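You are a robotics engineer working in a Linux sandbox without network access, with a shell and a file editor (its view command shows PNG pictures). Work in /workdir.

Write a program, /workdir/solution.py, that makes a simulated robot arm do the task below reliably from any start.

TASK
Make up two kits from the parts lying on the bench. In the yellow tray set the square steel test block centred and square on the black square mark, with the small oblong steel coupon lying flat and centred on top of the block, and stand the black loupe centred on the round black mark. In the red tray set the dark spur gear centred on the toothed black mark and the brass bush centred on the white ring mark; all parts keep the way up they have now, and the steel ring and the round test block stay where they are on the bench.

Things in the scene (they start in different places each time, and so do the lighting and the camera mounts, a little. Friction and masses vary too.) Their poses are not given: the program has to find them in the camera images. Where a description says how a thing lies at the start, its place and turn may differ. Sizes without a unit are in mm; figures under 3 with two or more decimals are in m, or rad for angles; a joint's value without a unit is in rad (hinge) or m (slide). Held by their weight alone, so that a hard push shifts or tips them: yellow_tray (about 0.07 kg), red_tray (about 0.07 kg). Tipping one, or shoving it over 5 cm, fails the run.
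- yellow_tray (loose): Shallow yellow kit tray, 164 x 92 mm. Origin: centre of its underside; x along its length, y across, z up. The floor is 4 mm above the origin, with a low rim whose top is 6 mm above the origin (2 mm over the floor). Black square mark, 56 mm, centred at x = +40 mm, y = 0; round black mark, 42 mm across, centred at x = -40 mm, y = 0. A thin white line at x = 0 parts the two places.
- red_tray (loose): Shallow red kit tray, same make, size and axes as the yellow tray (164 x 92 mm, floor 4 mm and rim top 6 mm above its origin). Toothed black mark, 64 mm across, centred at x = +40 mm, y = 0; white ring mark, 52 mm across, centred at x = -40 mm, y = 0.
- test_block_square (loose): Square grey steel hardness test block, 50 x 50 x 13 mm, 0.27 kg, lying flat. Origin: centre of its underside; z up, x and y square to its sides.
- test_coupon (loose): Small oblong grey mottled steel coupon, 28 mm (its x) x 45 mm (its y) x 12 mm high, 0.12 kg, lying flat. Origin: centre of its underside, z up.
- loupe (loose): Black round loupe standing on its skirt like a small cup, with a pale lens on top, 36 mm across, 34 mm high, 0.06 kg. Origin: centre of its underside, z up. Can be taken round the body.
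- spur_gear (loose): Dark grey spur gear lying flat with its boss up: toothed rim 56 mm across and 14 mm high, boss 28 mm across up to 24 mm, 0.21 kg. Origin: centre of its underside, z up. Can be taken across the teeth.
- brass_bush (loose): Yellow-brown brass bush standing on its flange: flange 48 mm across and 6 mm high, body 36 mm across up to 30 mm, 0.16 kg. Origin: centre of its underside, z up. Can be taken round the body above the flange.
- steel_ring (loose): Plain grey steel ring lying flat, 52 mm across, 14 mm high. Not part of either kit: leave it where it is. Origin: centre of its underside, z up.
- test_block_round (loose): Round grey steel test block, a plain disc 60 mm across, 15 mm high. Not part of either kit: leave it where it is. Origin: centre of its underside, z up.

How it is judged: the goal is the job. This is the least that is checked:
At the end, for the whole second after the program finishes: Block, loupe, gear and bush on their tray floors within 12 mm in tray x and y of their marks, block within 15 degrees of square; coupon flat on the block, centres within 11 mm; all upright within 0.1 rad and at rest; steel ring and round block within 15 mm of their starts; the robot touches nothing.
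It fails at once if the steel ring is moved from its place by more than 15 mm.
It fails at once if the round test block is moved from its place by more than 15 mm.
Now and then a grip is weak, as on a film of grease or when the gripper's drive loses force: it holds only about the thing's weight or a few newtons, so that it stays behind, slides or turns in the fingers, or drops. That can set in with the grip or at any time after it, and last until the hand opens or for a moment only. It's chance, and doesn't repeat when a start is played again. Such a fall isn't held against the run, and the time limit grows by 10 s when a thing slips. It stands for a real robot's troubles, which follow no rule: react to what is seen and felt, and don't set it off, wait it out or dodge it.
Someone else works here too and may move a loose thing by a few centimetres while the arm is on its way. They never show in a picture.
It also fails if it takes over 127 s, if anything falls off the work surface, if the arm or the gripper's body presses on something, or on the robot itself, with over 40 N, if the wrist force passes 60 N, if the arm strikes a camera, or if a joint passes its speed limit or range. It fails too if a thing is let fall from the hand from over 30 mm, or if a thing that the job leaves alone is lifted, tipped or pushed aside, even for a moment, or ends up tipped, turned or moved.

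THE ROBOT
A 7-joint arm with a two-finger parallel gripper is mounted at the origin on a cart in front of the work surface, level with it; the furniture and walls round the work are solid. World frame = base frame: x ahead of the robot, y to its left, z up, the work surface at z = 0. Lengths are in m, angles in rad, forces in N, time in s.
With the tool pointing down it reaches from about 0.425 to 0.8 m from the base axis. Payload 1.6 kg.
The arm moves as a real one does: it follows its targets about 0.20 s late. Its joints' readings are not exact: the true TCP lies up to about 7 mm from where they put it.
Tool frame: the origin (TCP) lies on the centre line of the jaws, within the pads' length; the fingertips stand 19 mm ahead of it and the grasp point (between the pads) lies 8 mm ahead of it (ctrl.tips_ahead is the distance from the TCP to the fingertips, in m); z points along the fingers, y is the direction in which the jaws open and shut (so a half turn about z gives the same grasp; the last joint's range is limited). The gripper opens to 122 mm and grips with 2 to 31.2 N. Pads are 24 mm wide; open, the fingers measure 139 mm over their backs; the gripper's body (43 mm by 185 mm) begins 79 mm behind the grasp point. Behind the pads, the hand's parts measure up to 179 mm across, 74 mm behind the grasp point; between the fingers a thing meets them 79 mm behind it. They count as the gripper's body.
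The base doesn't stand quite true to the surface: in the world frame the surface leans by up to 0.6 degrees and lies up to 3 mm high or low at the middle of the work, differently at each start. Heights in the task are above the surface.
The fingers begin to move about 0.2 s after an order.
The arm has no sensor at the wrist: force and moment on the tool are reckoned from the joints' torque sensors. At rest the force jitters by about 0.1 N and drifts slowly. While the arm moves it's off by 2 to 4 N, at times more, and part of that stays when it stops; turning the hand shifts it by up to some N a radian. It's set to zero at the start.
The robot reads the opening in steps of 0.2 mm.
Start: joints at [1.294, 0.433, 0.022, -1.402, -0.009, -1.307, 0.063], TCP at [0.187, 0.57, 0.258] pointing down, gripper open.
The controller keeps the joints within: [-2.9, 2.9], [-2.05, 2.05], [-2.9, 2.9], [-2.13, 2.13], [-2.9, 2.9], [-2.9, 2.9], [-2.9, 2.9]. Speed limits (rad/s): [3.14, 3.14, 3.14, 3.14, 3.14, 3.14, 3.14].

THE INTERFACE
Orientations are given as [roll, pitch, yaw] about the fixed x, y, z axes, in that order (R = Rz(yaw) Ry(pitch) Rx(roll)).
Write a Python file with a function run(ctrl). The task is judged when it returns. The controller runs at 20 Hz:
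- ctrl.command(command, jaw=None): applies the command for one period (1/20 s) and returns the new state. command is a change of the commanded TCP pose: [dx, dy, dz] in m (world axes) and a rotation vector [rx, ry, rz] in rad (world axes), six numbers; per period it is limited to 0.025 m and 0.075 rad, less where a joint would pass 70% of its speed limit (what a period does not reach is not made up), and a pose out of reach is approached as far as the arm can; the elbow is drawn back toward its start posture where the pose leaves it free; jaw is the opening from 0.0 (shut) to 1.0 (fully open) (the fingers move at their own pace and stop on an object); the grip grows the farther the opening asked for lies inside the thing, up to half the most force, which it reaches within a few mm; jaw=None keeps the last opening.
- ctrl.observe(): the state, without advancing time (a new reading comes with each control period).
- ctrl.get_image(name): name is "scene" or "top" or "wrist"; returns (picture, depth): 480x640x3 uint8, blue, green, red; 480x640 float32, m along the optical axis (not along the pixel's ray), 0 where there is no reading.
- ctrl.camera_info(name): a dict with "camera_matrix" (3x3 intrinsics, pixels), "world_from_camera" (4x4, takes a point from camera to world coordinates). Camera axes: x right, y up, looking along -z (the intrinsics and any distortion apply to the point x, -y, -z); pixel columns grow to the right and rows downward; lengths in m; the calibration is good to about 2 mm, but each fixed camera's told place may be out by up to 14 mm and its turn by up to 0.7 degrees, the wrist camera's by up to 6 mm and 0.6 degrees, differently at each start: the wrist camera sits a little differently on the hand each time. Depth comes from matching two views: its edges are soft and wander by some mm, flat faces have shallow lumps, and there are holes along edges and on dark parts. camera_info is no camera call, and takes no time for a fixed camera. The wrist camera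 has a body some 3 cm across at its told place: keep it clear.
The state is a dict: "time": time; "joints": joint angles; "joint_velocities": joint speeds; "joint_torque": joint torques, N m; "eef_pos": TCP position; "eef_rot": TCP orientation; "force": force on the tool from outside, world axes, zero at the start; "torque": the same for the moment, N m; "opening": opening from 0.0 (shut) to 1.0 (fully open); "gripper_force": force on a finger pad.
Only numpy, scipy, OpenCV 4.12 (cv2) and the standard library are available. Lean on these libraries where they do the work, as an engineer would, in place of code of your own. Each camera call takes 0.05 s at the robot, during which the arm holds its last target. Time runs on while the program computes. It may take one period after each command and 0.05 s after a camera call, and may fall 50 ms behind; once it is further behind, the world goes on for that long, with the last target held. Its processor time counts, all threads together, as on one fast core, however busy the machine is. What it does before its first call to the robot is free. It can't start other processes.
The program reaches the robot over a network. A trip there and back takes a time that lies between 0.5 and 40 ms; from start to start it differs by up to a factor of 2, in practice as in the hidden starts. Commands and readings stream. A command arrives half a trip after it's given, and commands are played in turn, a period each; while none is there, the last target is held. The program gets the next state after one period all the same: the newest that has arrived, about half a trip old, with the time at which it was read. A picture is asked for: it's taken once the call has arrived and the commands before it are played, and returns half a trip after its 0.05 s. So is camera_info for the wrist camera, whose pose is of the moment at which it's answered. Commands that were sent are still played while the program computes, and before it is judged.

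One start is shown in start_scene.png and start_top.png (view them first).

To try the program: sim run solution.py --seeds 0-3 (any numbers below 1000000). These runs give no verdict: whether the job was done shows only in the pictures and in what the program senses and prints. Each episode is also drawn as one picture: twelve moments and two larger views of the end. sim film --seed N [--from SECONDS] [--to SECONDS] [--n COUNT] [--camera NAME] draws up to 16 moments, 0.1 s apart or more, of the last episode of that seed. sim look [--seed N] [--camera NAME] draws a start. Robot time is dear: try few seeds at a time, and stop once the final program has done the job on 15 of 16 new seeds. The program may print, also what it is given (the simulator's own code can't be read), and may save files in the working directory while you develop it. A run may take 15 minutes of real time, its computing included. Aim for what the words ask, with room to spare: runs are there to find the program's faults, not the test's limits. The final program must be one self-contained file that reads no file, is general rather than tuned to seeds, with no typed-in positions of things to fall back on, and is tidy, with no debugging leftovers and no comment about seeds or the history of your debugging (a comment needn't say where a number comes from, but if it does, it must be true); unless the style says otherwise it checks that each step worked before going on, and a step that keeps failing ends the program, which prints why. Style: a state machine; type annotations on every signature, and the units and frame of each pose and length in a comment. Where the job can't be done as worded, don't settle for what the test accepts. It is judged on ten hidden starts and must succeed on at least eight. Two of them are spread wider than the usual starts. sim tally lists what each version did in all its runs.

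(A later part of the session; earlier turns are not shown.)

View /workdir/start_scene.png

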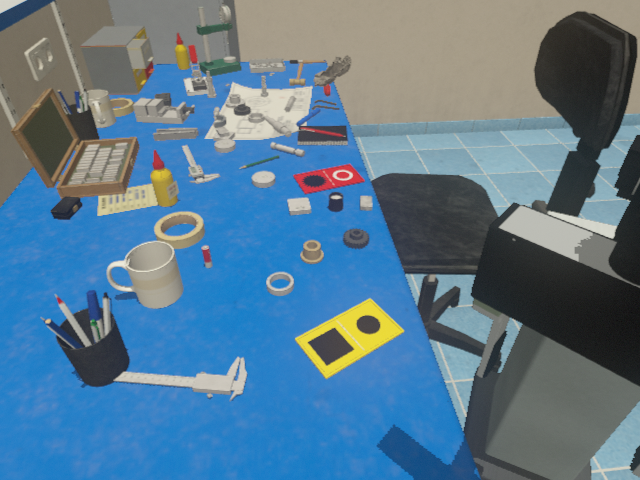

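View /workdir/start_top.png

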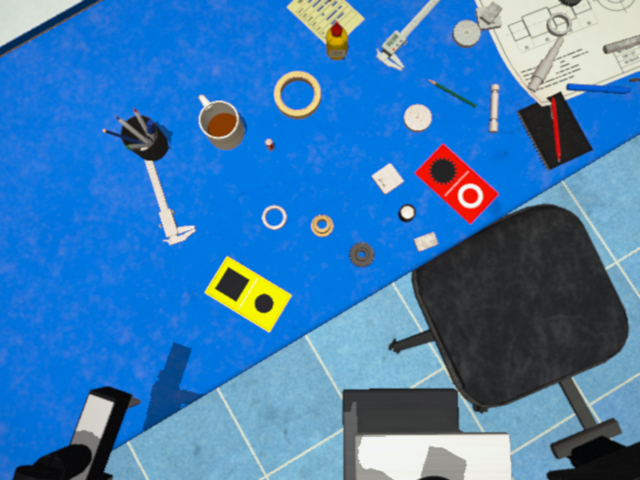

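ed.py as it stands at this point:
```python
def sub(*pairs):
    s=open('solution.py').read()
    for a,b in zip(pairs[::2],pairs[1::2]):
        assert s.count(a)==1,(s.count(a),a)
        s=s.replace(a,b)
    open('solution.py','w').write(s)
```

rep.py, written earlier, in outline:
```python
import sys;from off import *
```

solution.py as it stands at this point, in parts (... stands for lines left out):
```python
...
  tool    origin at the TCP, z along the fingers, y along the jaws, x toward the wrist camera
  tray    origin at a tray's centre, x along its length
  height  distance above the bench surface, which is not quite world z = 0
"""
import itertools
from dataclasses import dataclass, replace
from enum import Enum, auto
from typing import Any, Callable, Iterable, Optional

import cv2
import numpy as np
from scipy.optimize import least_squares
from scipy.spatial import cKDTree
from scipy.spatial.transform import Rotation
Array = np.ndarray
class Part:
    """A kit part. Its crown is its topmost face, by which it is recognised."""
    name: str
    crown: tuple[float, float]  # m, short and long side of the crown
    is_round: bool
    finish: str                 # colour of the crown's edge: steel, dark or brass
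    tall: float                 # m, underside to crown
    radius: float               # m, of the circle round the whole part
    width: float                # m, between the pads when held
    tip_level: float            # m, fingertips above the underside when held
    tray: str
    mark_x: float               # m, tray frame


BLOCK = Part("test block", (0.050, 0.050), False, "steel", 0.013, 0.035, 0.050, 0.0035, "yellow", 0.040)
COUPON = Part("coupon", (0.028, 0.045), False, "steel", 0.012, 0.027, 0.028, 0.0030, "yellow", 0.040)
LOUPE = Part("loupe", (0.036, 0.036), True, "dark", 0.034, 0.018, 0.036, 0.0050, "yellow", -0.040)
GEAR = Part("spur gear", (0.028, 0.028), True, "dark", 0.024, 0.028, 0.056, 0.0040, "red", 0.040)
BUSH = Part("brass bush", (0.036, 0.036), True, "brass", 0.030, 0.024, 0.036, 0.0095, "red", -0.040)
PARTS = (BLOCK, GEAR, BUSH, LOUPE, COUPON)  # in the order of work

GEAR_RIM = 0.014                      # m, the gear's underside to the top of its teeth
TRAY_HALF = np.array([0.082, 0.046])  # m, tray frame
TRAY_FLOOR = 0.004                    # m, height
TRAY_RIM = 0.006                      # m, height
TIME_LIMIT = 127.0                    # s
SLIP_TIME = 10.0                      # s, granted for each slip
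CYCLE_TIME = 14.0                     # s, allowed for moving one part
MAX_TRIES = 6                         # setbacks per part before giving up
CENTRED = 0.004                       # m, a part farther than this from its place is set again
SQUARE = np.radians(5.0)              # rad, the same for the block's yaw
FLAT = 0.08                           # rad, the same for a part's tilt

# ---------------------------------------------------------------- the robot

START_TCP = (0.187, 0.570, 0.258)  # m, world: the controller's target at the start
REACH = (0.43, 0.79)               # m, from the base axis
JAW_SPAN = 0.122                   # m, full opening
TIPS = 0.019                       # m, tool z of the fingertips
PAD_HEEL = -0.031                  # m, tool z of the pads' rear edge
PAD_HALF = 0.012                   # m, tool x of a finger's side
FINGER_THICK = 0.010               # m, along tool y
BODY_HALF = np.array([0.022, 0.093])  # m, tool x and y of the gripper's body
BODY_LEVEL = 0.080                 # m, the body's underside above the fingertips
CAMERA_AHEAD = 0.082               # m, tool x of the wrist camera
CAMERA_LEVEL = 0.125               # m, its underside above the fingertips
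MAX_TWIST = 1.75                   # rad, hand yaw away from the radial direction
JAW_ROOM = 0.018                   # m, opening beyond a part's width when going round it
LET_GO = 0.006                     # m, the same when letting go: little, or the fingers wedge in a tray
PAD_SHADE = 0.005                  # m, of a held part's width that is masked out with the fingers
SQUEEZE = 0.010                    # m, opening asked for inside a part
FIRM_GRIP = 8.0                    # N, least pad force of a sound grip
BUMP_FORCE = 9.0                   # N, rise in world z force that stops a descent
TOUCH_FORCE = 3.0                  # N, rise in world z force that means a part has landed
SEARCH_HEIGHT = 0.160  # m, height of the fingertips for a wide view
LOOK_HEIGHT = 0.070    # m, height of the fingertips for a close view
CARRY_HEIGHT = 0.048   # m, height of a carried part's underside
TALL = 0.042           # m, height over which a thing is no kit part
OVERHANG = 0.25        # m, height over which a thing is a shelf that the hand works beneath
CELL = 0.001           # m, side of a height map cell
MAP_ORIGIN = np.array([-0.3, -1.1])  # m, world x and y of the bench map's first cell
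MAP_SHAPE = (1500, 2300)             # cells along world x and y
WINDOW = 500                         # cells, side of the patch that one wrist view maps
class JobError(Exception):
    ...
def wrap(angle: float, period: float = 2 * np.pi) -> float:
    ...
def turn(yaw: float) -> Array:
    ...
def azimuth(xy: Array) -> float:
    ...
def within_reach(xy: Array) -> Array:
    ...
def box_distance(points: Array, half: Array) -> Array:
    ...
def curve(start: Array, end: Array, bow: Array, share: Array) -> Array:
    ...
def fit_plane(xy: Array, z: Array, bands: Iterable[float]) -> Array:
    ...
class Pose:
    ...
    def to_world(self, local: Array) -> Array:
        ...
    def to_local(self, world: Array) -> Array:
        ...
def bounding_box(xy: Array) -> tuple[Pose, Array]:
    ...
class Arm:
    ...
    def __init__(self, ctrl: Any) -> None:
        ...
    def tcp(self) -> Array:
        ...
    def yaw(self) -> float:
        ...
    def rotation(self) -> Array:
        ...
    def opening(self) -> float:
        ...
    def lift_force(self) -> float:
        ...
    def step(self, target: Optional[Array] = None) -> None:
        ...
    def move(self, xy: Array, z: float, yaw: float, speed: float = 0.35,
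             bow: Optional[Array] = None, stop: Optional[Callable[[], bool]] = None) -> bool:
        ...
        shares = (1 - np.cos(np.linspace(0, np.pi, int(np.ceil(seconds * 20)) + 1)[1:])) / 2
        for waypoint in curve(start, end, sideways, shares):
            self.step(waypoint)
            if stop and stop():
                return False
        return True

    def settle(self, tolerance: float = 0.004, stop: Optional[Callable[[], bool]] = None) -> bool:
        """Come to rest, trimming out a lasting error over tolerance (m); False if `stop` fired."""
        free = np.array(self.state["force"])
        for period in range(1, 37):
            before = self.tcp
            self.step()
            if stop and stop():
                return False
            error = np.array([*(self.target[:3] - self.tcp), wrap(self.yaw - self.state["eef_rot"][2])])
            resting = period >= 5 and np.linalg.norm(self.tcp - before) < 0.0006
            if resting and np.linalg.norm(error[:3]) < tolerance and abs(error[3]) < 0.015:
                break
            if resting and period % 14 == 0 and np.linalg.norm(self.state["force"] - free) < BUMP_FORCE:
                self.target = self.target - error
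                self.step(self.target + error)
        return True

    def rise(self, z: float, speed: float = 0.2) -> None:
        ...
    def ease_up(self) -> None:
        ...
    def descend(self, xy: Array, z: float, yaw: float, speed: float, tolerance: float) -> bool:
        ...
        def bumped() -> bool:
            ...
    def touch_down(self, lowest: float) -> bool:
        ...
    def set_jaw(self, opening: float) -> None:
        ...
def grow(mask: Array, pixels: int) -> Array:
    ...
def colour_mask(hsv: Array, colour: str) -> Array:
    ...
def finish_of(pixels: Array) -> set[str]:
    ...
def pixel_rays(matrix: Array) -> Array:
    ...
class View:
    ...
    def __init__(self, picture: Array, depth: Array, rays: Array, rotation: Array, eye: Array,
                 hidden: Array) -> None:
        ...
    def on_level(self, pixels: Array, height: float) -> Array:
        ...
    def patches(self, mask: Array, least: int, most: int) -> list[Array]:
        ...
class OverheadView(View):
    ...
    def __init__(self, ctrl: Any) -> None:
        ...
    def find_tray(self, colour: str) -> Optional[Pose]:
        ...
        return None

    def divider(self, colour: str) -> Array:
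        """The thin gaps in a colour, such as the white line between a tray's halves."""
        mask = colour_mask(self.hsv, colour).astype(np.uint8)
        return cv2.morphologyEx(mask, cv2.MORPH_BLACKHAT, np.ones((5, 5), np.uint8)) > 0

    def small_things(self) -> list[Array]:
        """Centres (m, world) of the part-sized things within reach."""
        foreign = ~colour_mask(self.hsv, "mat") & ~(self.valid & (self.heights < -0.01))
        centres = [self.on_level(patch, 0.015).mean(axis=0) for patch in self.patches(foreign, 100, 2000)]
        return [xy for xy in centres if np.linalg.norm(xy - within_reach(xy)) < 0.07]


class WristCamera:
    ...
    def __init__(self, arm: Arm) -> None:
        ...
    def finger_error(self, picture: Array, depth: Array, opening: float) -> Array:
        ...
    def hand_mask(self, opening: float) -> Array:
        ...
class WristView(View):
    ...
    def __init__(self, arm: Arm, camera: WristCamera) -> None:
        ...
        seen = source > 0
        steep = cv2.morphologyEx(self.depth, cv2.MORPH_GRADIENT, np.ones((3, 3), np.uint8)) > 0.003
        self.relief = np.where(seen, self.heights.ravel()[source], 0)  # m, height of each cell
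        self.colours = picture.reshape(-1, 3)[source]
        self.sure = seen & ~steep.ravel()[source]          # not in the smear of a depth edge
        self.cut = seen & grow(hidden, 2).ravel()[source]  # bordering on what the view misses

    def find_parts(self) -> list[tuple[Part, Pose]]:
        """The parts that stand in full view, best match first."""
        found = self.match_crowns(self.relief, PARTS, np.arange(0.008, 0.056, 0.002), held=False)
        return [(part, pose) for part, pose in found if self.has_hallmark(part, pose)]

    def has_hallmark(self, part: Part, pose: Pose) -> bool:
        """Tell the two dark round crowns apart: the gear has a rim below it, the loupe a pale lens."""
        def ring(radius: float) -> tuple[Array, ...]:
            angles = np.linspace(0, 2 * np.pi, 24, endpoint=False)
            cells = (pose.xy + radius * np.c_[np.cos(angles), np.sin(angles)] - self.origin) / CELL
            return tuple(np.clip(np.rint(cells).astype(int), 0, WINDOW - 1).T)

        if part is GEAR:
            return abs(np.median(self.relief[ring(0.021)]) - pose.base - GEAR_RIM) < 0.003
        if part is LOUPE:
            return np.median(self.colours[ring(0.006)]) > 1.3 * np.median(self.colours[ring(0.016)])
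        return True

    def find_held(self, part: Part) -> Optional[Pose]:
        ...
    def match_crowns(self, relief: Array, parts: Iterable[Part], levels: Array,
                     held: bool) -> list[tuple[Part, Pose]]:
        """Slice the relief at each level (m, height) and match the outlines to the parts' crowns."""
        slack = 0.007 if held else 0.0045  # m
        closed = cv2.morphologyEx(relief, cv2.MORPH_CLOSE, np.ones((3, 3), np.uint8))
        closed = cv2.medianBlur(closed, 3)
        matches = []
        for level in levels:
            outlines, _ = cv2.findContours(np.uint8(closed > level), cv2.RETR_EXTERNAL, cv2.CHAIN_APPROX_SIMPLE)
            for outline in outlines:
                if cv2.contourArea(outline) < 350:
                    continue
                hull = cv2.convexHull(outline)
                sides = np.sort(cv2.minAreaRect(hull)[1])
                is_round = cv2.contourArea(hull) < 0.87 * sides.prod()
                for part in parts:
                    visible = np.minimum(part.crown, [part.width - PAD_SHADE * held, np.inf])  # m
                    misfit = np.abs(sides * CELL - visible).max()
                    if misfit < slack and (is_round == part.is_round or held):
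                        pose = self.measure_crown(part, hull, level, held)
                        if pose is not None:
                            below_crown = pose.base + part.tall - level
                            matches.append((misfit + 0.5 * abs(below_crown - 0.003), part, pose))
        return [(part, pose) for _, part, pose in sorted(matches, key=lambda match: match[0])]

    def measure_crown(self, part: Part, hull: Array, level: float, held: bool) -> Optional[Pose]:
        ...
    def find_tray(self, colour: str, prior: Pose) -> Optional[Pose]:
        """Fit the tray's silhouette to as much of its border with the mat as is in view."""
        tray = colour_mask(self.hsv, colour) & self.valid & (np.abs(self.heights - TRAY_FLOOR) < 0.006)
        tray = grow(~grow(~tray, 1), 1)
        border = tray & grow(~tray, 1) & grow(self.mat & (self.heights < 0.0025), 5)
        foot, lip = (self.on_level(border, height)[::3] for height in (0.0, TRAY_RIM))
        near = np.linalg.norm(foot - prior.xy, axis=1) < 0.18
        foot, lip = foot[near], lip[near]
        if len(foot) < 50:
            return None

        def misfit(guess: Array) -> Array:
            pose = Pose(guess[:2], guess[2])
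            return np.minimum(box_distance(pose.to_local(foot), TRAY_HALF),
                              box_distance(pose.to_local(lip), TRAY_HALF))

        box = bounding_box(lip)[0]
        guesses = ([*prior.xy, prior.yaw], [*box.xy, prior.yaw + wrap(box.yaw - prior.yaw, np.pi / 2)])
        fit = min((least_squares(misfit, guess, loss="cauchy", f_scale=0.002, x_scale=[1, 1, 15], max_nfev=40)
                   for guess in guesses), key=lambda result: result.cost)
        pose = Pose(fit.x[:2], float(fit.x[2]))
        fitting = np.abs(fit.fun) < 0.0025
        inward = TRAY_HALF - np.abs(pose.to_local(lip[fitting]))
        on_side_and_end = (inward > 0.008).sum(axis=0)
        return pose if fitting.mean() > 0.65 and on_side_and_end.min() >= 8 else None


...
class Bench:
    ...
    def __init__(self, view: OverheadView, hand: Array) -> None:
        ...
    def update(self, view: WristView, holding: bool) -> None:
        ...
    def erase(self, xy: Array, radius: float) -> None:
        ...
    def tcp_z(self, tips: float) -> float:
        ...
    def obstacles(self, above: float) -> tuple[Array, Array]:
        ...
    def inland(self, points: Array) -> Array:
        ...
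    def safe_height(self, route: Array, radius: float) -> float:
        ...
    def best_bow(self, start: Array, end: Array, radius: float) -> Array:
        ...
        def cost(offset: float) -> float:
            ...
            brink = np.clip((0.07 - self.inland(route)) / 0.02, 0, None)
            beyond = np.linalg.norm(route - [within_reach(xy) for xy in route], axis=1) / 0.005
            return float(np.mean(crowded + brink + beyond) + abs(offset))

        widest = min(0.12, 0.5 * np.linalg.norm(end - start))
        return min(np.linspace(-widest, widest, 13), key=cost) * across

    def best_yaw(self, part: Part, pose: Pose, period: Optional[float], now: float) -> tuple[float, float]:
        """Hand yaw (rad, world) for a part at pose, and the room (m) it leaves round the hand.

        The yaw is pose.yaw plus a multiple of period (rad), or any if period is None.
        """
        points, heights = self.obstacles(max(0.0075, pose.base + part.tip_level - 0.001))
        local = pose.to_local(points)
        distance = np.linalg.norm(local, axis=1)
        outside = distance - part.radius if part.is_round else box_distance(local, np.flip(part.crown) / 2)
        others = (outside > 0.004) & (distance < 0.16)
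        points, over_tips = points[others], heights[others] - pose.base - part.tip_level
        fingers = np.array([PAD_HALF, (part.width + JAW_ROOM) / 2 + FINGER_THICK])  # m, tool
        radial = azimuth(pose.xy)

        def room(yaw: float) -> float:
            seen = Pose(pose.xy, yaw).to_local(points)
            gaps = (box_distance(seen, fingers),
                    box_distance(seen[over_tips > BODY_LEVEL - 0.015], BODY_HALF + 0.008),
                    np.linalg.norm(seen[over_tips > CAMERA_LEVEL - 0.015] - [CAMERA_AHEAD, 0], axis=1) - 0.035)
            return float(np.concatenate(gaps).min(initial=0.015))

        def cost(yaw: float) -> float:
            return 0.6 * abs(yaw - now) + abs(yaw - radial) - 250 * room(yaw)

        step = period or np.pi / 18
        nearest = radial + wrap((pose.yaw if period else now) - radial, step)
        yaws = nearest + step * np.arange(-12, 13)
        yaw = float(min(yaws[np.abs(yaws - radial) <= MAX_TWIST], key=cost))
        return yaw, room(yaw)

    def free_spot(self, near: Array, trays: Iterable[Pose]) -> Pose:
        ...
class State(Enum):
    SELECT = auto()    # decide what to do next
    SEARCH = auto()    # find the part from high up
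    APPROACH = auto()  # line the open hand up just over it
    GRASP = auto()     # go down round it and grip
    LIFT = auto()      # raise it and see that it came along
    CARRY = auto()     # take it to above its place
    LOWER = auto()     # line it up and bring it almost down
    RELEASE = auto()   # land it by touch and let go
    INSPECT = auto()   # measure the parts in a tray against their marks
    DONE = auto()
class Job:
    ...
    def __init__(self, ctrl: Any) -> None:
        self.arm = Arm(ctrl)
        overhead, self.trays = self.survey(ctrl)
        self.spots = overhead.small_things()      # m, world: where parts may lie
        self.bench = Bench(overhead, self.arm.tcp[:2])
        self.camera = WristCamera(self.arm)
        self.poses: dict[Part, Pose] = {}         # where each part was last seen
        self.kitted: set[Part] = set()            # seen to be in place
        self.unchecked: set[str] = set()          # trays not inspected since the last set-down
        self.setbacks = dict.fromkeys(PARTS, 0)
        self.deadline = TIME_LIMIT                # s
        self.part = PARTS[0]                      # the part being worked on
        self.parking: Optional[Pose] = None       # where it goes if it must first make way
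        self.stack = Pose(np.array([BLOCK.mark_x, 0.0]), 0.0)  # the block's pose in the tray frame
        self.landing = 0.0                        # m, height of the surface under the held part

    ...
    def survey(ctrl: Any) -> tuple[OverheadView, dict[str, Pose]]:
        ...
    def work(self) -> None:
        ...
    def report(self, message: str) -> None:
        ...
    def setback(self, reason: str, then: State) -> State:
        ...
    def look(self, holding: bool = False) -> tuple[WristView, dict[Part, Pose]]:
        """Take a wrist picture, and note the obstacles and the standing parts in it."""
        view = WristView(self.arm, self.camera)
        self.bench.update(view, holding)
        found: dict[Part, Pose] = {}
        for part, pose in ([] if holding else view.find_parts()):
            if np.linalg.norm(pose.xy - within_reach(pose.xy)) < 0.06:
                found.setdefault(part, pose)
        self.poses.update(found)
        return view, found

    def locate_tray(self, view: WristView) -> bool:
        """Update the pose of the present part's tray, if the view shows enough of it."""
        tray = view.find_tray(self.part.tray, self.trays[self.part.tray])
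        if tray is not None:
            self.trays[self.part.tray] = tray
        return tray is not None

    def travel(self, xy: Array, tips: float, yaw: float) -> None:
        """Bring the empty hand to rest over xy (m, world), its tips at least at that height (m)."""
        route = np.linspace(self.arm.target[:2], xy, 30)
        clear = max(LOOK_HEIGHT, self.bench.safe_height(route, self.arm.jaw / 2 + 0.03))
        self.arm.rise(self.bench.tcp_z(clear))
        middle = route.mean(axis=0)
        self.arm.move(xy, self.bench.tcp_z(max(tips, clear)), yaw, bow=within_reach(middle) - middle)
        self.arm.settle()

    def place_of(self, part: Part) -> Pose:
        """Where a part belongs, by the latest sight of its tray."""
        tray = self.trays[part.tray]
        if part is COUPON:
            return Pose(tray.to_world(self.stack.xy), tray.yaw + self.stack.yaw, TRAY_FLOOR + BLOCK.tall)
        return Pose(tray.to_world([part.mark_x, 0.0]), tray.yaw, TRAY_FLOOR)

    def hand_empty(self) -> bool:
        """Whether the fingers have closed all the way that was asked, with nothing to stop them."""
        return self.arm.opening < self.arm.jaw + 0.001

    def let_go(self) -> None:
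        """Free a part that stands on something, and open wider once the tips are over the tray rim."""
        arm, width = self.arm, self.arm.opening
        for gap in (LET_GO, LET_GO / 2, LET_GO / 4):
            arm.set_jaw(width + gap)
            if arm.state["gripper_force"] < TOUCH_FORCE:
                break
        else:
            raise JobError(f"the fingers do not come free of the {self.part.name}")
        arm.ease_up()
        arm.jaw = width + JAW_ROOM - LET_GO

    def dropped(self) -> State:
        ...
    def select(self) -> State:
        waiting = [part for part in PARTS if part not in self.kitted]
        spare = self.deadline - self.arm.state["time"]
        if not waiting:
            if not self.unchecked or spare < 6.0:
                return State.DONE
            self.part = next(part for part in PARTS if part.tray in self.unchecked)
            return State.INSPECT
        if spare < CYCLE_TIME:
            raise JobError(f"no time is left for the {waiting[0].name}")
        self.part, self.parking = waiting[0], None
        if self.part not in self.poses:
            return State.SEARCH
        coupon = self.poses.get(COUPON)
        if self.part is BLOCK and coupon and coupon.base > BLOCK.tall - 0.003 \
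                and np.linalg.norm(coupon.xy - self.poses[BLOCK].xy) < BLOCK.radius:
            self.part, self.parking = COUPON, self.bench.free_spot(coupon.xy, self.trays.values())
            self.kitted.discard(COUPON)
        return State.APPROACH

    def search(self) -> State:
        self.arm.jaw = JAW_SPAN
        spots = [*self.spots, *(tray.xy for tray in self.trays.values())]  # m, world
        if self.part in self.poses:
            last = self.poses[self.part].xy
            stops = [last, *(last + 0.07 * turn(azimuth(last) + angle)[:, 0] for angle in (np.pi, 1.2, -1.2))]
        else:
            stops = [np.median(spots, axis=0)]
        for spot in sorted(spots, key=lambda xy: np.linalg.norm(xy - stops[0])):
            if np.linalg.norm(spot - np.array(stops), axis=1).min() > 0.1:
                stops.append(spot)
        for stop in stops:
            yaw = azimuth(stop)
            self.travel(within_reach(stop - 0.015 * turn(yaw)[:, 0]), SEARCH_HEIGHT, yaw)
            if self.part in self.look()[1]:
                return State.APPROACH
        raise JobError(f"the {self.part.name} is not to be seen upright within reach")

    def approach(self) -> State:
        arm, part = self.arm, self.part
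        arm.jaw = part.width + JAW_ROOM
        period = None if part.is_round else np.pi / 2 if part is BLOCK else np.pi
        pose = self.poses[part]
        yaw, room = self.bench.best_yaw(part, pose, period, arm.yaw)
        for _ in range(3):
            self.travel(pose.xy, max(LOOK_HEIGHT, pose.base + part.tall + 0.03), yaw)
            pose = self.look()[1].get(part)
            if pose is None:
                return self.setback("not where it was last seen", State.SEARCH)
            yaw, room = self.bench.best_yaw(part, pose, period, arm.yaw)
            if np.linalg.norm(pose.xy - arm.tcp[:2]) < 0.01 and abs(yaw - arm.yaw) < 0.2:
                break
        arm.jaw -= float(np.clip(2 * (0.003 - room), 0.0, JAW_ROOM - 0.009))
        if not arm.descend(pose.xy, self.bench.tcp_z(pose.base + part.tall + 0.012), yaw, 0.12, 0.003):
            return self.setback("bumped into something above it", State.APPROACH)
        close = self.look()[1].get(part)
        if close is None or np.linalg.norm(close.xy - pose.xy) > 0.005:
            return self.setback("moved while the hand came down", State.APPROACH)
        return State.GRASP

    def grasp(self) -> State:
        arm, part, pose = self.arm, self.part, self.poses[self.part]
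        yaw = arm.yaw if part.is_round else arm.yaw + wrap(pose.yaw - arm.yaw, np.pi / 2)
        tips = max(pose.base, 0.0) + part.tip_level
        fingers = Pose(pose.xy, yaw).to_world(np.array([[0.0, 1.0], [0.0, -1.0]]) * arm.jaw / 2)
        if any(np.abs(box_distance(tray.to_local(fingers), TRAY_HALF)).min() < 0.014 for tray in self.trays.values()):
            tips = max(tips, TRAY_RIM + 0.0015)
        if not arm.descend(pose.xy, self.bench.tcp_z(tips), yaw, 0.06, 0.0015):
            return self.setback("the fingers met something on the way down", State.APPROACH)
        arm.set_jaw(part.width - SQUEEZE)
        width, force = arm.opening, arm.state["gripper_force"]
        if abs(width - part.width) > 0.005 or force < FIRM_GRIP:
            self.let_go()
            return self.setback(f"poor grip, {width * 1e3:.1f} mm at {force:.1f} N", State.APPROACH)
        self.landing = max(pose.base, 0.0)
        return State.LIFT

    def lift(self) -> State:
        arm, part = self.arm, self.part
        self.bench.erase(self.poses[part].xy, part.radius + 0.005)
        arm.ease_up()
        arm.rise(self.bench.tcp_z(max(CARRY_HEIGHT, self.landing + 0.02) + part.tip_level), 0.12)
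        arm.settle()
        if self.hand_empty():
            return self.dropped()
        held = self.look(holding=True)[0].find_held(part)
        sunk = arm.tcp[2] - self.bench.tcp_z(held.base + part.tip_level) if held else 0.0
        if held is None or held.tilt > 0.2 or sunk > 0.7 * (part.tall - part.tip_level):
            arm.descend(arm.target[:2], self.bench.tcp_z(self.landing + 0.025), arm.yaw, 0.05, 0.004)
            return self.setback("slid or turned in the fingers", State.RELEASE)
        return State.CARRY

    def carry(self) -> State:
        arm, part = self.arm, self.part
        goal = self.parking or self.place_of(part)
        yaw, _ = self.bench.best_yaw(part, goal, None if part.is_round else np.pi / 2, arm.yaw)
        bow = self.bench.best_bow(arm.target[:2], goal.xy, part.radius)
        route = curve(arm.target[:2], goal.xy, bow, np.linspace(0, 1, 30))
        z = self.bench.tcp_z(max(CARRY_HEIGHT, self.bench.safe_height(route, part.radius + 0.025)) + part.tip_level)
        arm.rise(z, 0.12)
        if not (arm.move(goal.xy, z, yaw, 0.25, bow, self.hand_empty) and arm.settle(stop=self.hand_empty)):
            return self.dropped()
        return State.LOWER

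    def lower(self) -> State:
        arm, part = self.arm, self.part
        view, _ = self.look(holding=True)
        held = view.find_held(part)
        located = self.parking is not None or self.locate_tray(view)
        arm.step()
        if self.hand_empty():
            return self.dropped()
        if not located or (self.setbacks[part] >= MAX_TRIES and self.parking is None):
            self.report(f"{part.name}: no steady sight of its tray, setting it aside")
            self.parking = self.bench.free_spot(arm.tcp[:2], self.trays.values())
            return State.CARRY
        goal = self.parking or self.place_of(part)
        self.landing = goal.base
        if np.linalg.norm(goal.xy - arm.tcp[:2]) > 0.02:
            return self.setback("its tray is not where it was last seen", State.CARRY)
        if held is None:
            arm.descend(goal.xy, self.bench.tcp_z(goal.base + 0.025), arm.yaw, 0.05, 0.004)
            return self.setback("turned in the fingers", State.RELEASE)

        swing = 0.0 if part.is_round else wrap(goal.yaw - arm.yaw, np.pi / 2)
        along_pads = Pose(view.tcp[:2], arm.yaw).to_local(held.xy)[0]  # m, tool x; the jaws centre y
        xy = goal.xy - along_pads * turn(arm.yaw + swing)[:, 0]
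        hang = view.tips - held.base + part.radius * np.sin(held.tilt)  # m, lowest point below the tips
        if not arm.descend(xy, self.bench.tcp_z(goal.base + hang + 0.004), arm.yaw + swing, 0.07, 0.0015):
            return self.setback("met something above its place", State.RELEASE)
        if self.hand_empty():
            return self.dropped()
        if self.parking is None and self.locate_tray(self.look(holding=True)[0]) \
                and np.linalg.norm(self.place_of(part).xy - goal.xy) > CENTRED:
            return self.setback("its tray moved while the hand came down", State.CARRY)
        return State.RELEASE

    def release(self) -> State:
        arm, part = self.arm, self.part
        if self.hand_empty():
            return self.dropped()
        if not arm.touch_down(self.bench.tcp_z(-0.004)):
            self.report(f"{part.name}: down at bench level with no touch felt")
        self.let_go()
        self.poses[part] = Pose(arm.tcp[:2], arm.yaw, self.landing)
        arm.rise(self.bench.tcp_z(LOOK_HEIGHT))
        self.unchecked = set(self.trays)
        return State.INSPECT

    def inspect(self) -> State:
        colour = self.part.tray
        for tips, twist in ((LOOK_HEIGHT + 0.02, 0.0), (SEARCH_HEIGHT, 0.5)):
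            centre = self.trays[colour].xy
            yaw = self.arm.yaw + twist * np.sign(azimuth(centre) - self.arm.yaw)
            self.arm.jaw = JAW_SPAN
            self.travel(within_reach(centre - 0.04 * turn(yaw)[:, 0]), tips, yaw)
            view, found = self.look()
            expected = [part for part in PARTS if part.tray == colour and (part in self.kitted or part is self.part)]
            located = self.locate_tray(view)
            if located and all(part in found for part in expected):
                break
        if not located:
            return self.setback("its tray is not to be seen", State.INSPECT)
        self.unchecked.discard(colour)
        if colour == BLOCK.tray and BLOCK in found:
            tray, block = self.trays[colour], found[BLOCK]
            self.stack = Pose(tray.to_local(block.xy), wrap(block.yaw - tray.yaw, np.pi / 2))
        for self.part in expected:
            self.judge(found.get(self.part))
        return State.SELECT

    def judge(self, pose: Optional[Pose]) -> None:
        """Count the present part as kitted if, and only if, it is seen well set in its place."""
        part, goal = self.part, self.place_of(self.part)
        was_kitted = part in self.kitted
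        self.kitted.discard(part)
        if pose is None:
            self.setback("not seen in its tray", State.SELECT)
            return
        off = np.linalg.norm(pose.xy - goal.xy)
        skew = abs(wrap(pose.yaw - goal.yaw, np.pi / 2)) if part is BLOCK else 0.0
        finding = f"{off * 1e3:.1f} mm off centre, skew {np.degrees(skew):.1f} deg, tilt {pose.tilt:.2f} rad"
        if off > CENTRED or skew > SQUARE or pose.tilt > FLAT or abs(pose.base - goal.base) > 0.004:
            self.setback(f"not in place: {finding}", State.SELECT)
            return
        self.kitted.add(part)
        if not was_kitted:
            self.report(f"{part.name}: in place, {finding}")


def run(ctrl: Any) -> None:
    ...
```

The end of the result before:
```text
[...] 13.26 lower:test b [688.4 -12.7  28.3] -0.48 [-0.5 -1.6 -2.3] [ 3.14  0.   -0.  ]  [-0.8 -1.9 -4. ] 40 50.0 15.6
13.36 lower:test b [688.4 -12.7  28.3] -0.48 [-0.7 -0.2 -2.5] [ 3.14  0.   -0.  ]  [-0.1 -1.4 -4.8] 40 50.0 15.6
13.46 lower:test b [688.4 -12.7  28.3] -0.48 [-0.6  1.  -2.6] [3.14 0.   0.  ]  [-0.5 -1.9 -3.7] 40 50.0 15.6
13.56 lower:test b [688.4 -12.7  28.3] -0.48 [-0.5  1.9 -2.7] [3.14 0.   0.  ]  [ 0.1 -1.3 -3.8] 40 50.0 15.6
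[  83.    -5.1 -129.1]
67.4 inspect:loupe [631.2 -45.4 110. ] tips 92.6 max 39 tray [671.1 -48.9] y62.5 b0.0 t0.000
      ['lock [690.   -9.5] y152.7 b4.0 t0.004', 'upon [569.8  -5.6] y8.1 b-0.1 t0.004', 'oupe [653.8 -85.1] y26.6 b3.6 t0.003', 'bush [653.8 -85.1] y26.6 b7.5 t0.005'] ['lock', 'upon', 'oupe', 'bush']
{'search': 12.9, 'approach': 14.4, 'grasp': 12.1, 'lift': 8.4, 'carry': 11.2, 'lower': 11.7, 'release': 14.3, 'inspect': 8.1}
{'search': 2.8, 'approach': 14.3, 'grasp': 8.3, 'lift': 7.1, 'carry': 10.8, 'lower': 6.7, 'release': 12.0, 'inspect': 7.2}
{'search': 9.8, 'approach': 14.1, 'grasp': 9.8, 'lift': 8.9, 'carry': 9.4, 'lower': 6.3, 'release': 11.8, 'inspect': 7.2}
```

```bash
cd /workdir; python3 - <<'E'
from ed import sub
s=open('solution.py').read()
def between(a,b): i=s.index(a); return s[i:s.index(b,i)]
sub(between('    def settle(','    def rise('),'''    def settle(self, tolerance: float = 0.006, stop: Optional[Callable[[], bool]] = None) -> bool:
        """Wait for rest within tolerance (m) of the target; False if `stop` fired.

        The servos work off small errors themselves. A large one that lasts means that the
        controller cut a command short, and is sent again.
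        """
        free = np.array(self.state["force"])
        for period in range(1, 51):
            before = self.tcp
            self.step()
            if stop and stop():
                return False
            error = np.array([*(self.target[:3] - self.tcp), wrap(self.yaw - self.state["eef_rot"][2])])
            distance = np.linalg.norm(error[:3])
            if period < 5 or np.linalg.norm(self.tcp - before) > min(0.0006, tolerance / 5):
                continue
            if distance < (tolerance if period < 25 else 0.008) and abs(error[3]) < 0.025:
                break
            if period == 30 and np.linalg.norm(self.state["force"] - free) < BUMP_FORCE:
                self.target = self.target - error
                self.step(self.target + error)
        return True

''',
'''    mark_x: float               # m, tray frame
''','''    mark_x: float               # m, tray frame

    def width_at(self, twist: float) -> float:
        """m, between the pads when tool x is turned by twist (rad) from the long side."""
        return self.crown[1] if not self.is_round and abs(np.sin(twist)) > 0.7 else self.width
''',
'# m, between the pads when held\n','# m, between the pads when held the narrow way\n',
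'''                    visible = np.minimum(part.crown, [part.width - PAD_SHADE * held, np.inf])  # m
                    misfit = np.abs(sides * CELL - visible).max()
''','''                    misfit = np.abs(sides * CELL + held * PAD_SHADE / 2 - part.crown).max()
''',
'''        """Tell the two dark round crowns apart: the gear has a rim below it, the loupe a pale lens."""''',
'''        """Tell the round crowns apart: the gear has a rim, the loupe a pale lens, the bush a bore."""''',
'''        if part is LOUPE:
            return np.median(self.colours[ring(0.006)]) > 1.3 * np.median(self.colours[ring(0.016)])
        return True
''','''        hollow = pose.base + part.tall - np.median(self.relief[ring(0.005)]) > 0.011
        if part is LOUPE:
            lens, barrel = (np.median(self.colours[ring(radius)]) for radius in (0.005, 0.016))
            return not hollow and lens > 1.3 * barrel
        return hollow or part is not BUSH
''',
between('        box = bounding_box(lip)[0]','        pose = Pose(fit.x'),'''        # Start from the best of many guesses, each with a tray corner on a corner of the points' extent.
        guesses = []
        for yaw in prior.yaw + np.arange(-0.7, 0.71, 0.05):
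            local = lip @ turn(yaw)
            low, high = np.percentile(local, [3, 97], axis=0)
            for centre in itertools.product(*zip(low + TRAY_HALF, high - TRAY_HALF)):
                cost = np.minimum(np.abs(box_distance(local - centre, TRAY_HALF)), 0.005).mean()
                guesses.append((cost, *(turn(yaw) @ centre), yaw))
        fit = min((least_squares(misfit, guess, loss="cauchy", f_scale=0.002, x_scale=[1, 1, 15], max_nfev=25)
                   for guess in (min(guesses)[1:], (*prior.xy, prior.yaw))), key=lambda result: result.cost)
''',
'''        fingers = np.array([PAD_HALF, (part.width + JAW_ROOM) / 2 + FINGER_THICK])  # m, tool
''','',
'''            gaps = (box_distance(seen, fingers),''','''            span = part.width_at(yaw - pose.yaw) + JAW_ROOM + 2 * FINGER_THICK  # m, along tool y
            gaps = (box_distance(seen, np.array([PAD_HALF, span / 2])),''',
'pose: Pose, period: Optional[float], now: float)','pose: Pose, now: float)',
'''round the hand.

        The yaw is pose.yaw plus a multiple of period (rad), or any if period is None.
        """''','''round the hand."""''',
'''        step = period or np.pi / 18
        nearest = radial + wrap((pose.yaw if period else now) - radial, step)''','''        step = np.pi / 18 if part.is_round else np.pi / 2
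        nearest = radial + wrap((now if part.is_round else pose.yaw) - radial, step)''',
'best_yaw(part, goal, None if part.is_round else np.pi / 2, arm.yaw)','best_yaw(part, goal, arm.yaw)',
'''    def find_parts(self)''','''    def shows(self, xy: Array) -> bool:
        """Whether the bench round xy (m, world) is in full view."""
        i, j = np.int32((xy - self.origin) / CELL)
        around = np.s_[i - 50:i + 50, j - 50:j + 50]
        in_window = 50 <= min(i, j) and max(i, j) <= WINDOW - 50
        return bool(in_window and self.sure[around].mean() > 0.3 and not self.cut[around].any())

    def find_parts(self)''',
'''        self.bench = Bench(overhead''','''        self.unseen = list(self.spots)            # those not yet shown by the wrist camera
        self.bench = Bench(overhead''',
'''        self.poses.update(found)
''','''        self.poses.update(found)
        self.unseen = [xy for xy in self.unseen if holding or not (
            view.shows(xy) or any(np.linalg.norm(xy - pose.xy) < 0.04 for pose in found.values()))]
''',
between('    def travel(','        middle = route'),'''    def travel(self, xy: Array, tips: float, yaw: float, jaw: float = JAW_SPAN) -> None:
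        """Bring the empty hand over xy (m, world), open to jaw (m), its tips at least that high (m)."""
        route = np.linspace(self.arm.target[:2], xy, 30)
        clear = max(LOOK_HEIGHT, self.bench.safe_height(route, max(jaw, self.arm.jaw) / 2 + 0.03))
        self.arm.rise(self.bench.tcp_z(clear))
        self.arm.jaw = jaw
''',
between('    def search(','        if not arm.descend(pose.xy, self.bench.tcp_z(pose.base + part.tall'),'''    def search(self) -> State:
        for stop in self.search_stops():
            yaw = azimuth(stop)
            self.travel(within_reach(stop - 0.015 * turn(yaw)[:, 0]), SEARCH_HEIGHT, yaw)
            if self.part in self.look()[1]:
                return State.APPROACH
        raise JobError(f"the {self.part.name} is not to be seen upright within reach")

    def approach(self) -> State:
        arm, part, pose = self.arm, self.part, self.poses[self.part]
        yaw, room = self.bench.best_yaw(part, pose, arm.yaw)
        for _ in range(3):
            tips = max(LOOK_HEIGHT, pose.base + part.tall + 0.03)
            self.travel(pose.xy, tips, yaw, part.width_at(yaw - pose.yaw) + JAW_ROOM)
            pose = self.look()[1].get(part)
            if pose is None:
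                return self.setback("not where it was last seen", State.SEARCH)
            yaw, room = self.bench.best_yaw(part, pose, arm.yaw)
            if np.linalg.norm(pose.xy - arm.tcp[:2]) < 0.01 and abs(yaw - arm.yaw) < 0.2:
                break
        tight = np.clip(2 * (0.003 - room), 0.0, JAW_ROOM / 2)  # m, less opening among close neighbours
        arm.jaw = part.width_at(yaw - pose.yaw) + JAW_ROOM - float(tight)
''',
'''    def place_of(self''','''    def search_stops(self) -> Iterator[Array]:
        """Places (m, world) to look for the present part, the likeliest first."""
        if self.part in self.poses:
            last = self.poses[self.part].xy
            yield last
            yield from (last + 0.07 * turn(azimuth(last) + angle)[:, 0] for angle in (np.pi, 1.2, -1.2))
        middle = np.median(self.spots, axis=0)
        while self.unseen:
            self.unseen.sort(key=lambda xy: np.linalg.norm(xy - middle) + np.linalg.norm(xy))
            yield self.unseen.pop(0)
        yield from sorted([*self.spots, *(tray.xy for tray in self.trays.values())], key=azimuth)

    def place_of(self''',
'Iterable, Optional','Iterable, Iterator, Optional',
'''    def small_things(self) -> list[Array]:
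        """Centres (m, world) of the part-sized things within reach."""''','''    def small_things(self) -> list[Array]:
        """Centres (m, world) of the part-sized things in or near reach."""''',
'''        arm.set_jaw(part.width - SQUEEZE)
''','''        expected = part.width_at(yaw - pose.yaw)
        arm.set_jaw(expected - SQUEEZE)
''','abs(width - part.width) > 0.005','abs(width - expected) > 0.005',
between('        held = self.look(holding=True)[0].find_held','        return State.CARRY'),'''        view, _ = self.look(holding=True)
        held = view.find_held(part)
        hang = self.hang(view, held)
        if hang > part.tip_level + 0.004:
            arm.descend(arm.target[:2], self.bench.tcp_z(self.landing + hang + 0.004), arm.yaw, 0.06, 0.004)
            return self.setback("slid or turned in the fingers", State.RELEASE)
''',
'''    def let_go(self)''','''    def hang(self, view: WristView, held: Optional[Pose]) -> float:
        """How far (m) the held part reaches below the fingertips; a safe guess if it is not made out."""
        return view.tips - held.base + self.part.radius * np.sin(held.tilt) if held else 0.022

    def let_go(self)''',
between('        if held is None:\n            arm.descend(goal.xy','        if not arm.descend(xy,'),'''
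        swing = 0.0 if part.is_round else wrap(goal.yaw - arm.yaw, np.pi / 2)
        hand = Pose(view.tcp[:2], arm.yaw)
        along_pads = hand.to_local(held.xy)[0] if held else 0.0  # m, tool x; the jaws centre it in y
        xy = goal.xy - along_pads * turn(arm.yaw + swing)[:, 0]
        hang = self.hang(view, held)
        if hang > part.tip_level + 0.004:
            self.report(f"{part.name}: slid or turned in the fingers on the way")
''',
'''        arm.rise(self.bench.tcp_z(LOOK_HEIGHT))
        self.unchecked = set(self.trays)
        return State.INSPECT
''','''        self.unchecked = set(self.trays)
        at_place = np.linalg.norm(self.place_of(part).xy - arm.tcp[:2]) < 0.02
        if at_place:
            self.delivered.add(part)
        return State.INSPECT if at_place or self.parking else State.SELECT
''',
'''        self.kitted: set[Part] = set()            # seen to be in place
''','''        self.delivered: set[Part] = set()         # set down at their places
        self.kitted: set[Part] = set()            # of those, the ones seen to be well set
''',
'''            self.arm.jaw = JAW_SPAN
            self.travel(within_reach(centre''','''            self.travel(within_reach(centre''',
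'''            expected = [part for part in PARTS if part.tray == colour and (part in self.kitted or part is self.part)]
''','',
'''        colour = self.part.tray
''','''        colour = self.part.tray
        expected = [part for part in PARTS if part.tray == colour and part in self.delivered]
''',
'''            self.kitted.discard(COUPON)
''','''        self.delivered.discard(self.part)
        self.kitted.discard(self.part)
''',
'if spare < CYCLE_TIME:','if spare < CYCLE_TIME / 2:',
'''        if off > CENTRED or skew > SQUARE or pose.tilt''','''        hurried = self.deadline - self.arm.state["time"] < CYCLE_TIME * (len(PARTS) - len(self.kitted))
        leeway = LEEWAY if was_kitted or hurried else 1.0
        if off > leeway * CENTRED or skew > leeway * SQUARE or pose.tilt''',
'FLAT = 0.08 ','LEEWAY = 1.6                          # factor on those two once accepted, or when time runs short\nFLAT = 0.08 ',
"# rad, the same for a part's tilt","# rad, a part tilted more than this is set again")
E
cat > chk.py <<'E'
from rep import *
rng=np.random.default_rng(0)
for n in sys.argv[1:]:
    j,w=load(n);bad=tot=0;hist={p:[] for p in S.PARTS};miss=0
    for tag,_,im,s in w:
        j.arm.ctrl.sh=(im,None,s);hold=tag[:4] in('lift','lowe');v,fo=j.look(hold)
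        j.part=[p for p in S.PARTS if p.name==tag.split(':')[1]][0]
        if hold and v.find_held(j.part) is None or tag[:4] in('appr','insp') and j.part not in fo: print('  miss',tag,s['time'])
        for p,q in fo.items():
            if not hist[p] or np.linalg.norm(hist[p][-1][1]-q.xy*1e3)>8: hist[p].append((round(s['time']),q.xy*1e3))
        if tag[:4]=='lowe' and j.locate_tray(v):
            t=j.trays[j.part.tray]
            for k in range(4):
                r=v.find_tray(j.part.tray,S.Pose(t.xy+rng.uniform(-.06,.06,2),t.yaw+rng.uniform(-.4,.4)));tot+=1
                bad+= r is None or np.linalg.norm(r.xy-t.xy)>.002
    print(n,'tray',bad,tot,{p.name:[h[0] for h in H] for p,H in hist.items()})
E
python3 chk.py 37013 38757 35699
```

```text
37013 tray 0 48 {'test block': [4, 18], 'spur gear': [5, 31], 'brass bush': [4, 43], 'loupe': [52, 67], 'coupon': [4, 91]}
38757 tray 0 40 {'test block': [4, 16], 'spur gear': [4, 30], 'brass bush': [4, 41], 'loupe': [4, 53], 'coupon': [4, 67]}
35699 tray 0 40 {'test block': [5, 17], 'spur gear': [3, 36], 'brass bush': [3, 48], 'loupe': [53, 65], 'coupon': [3, 75]}
```

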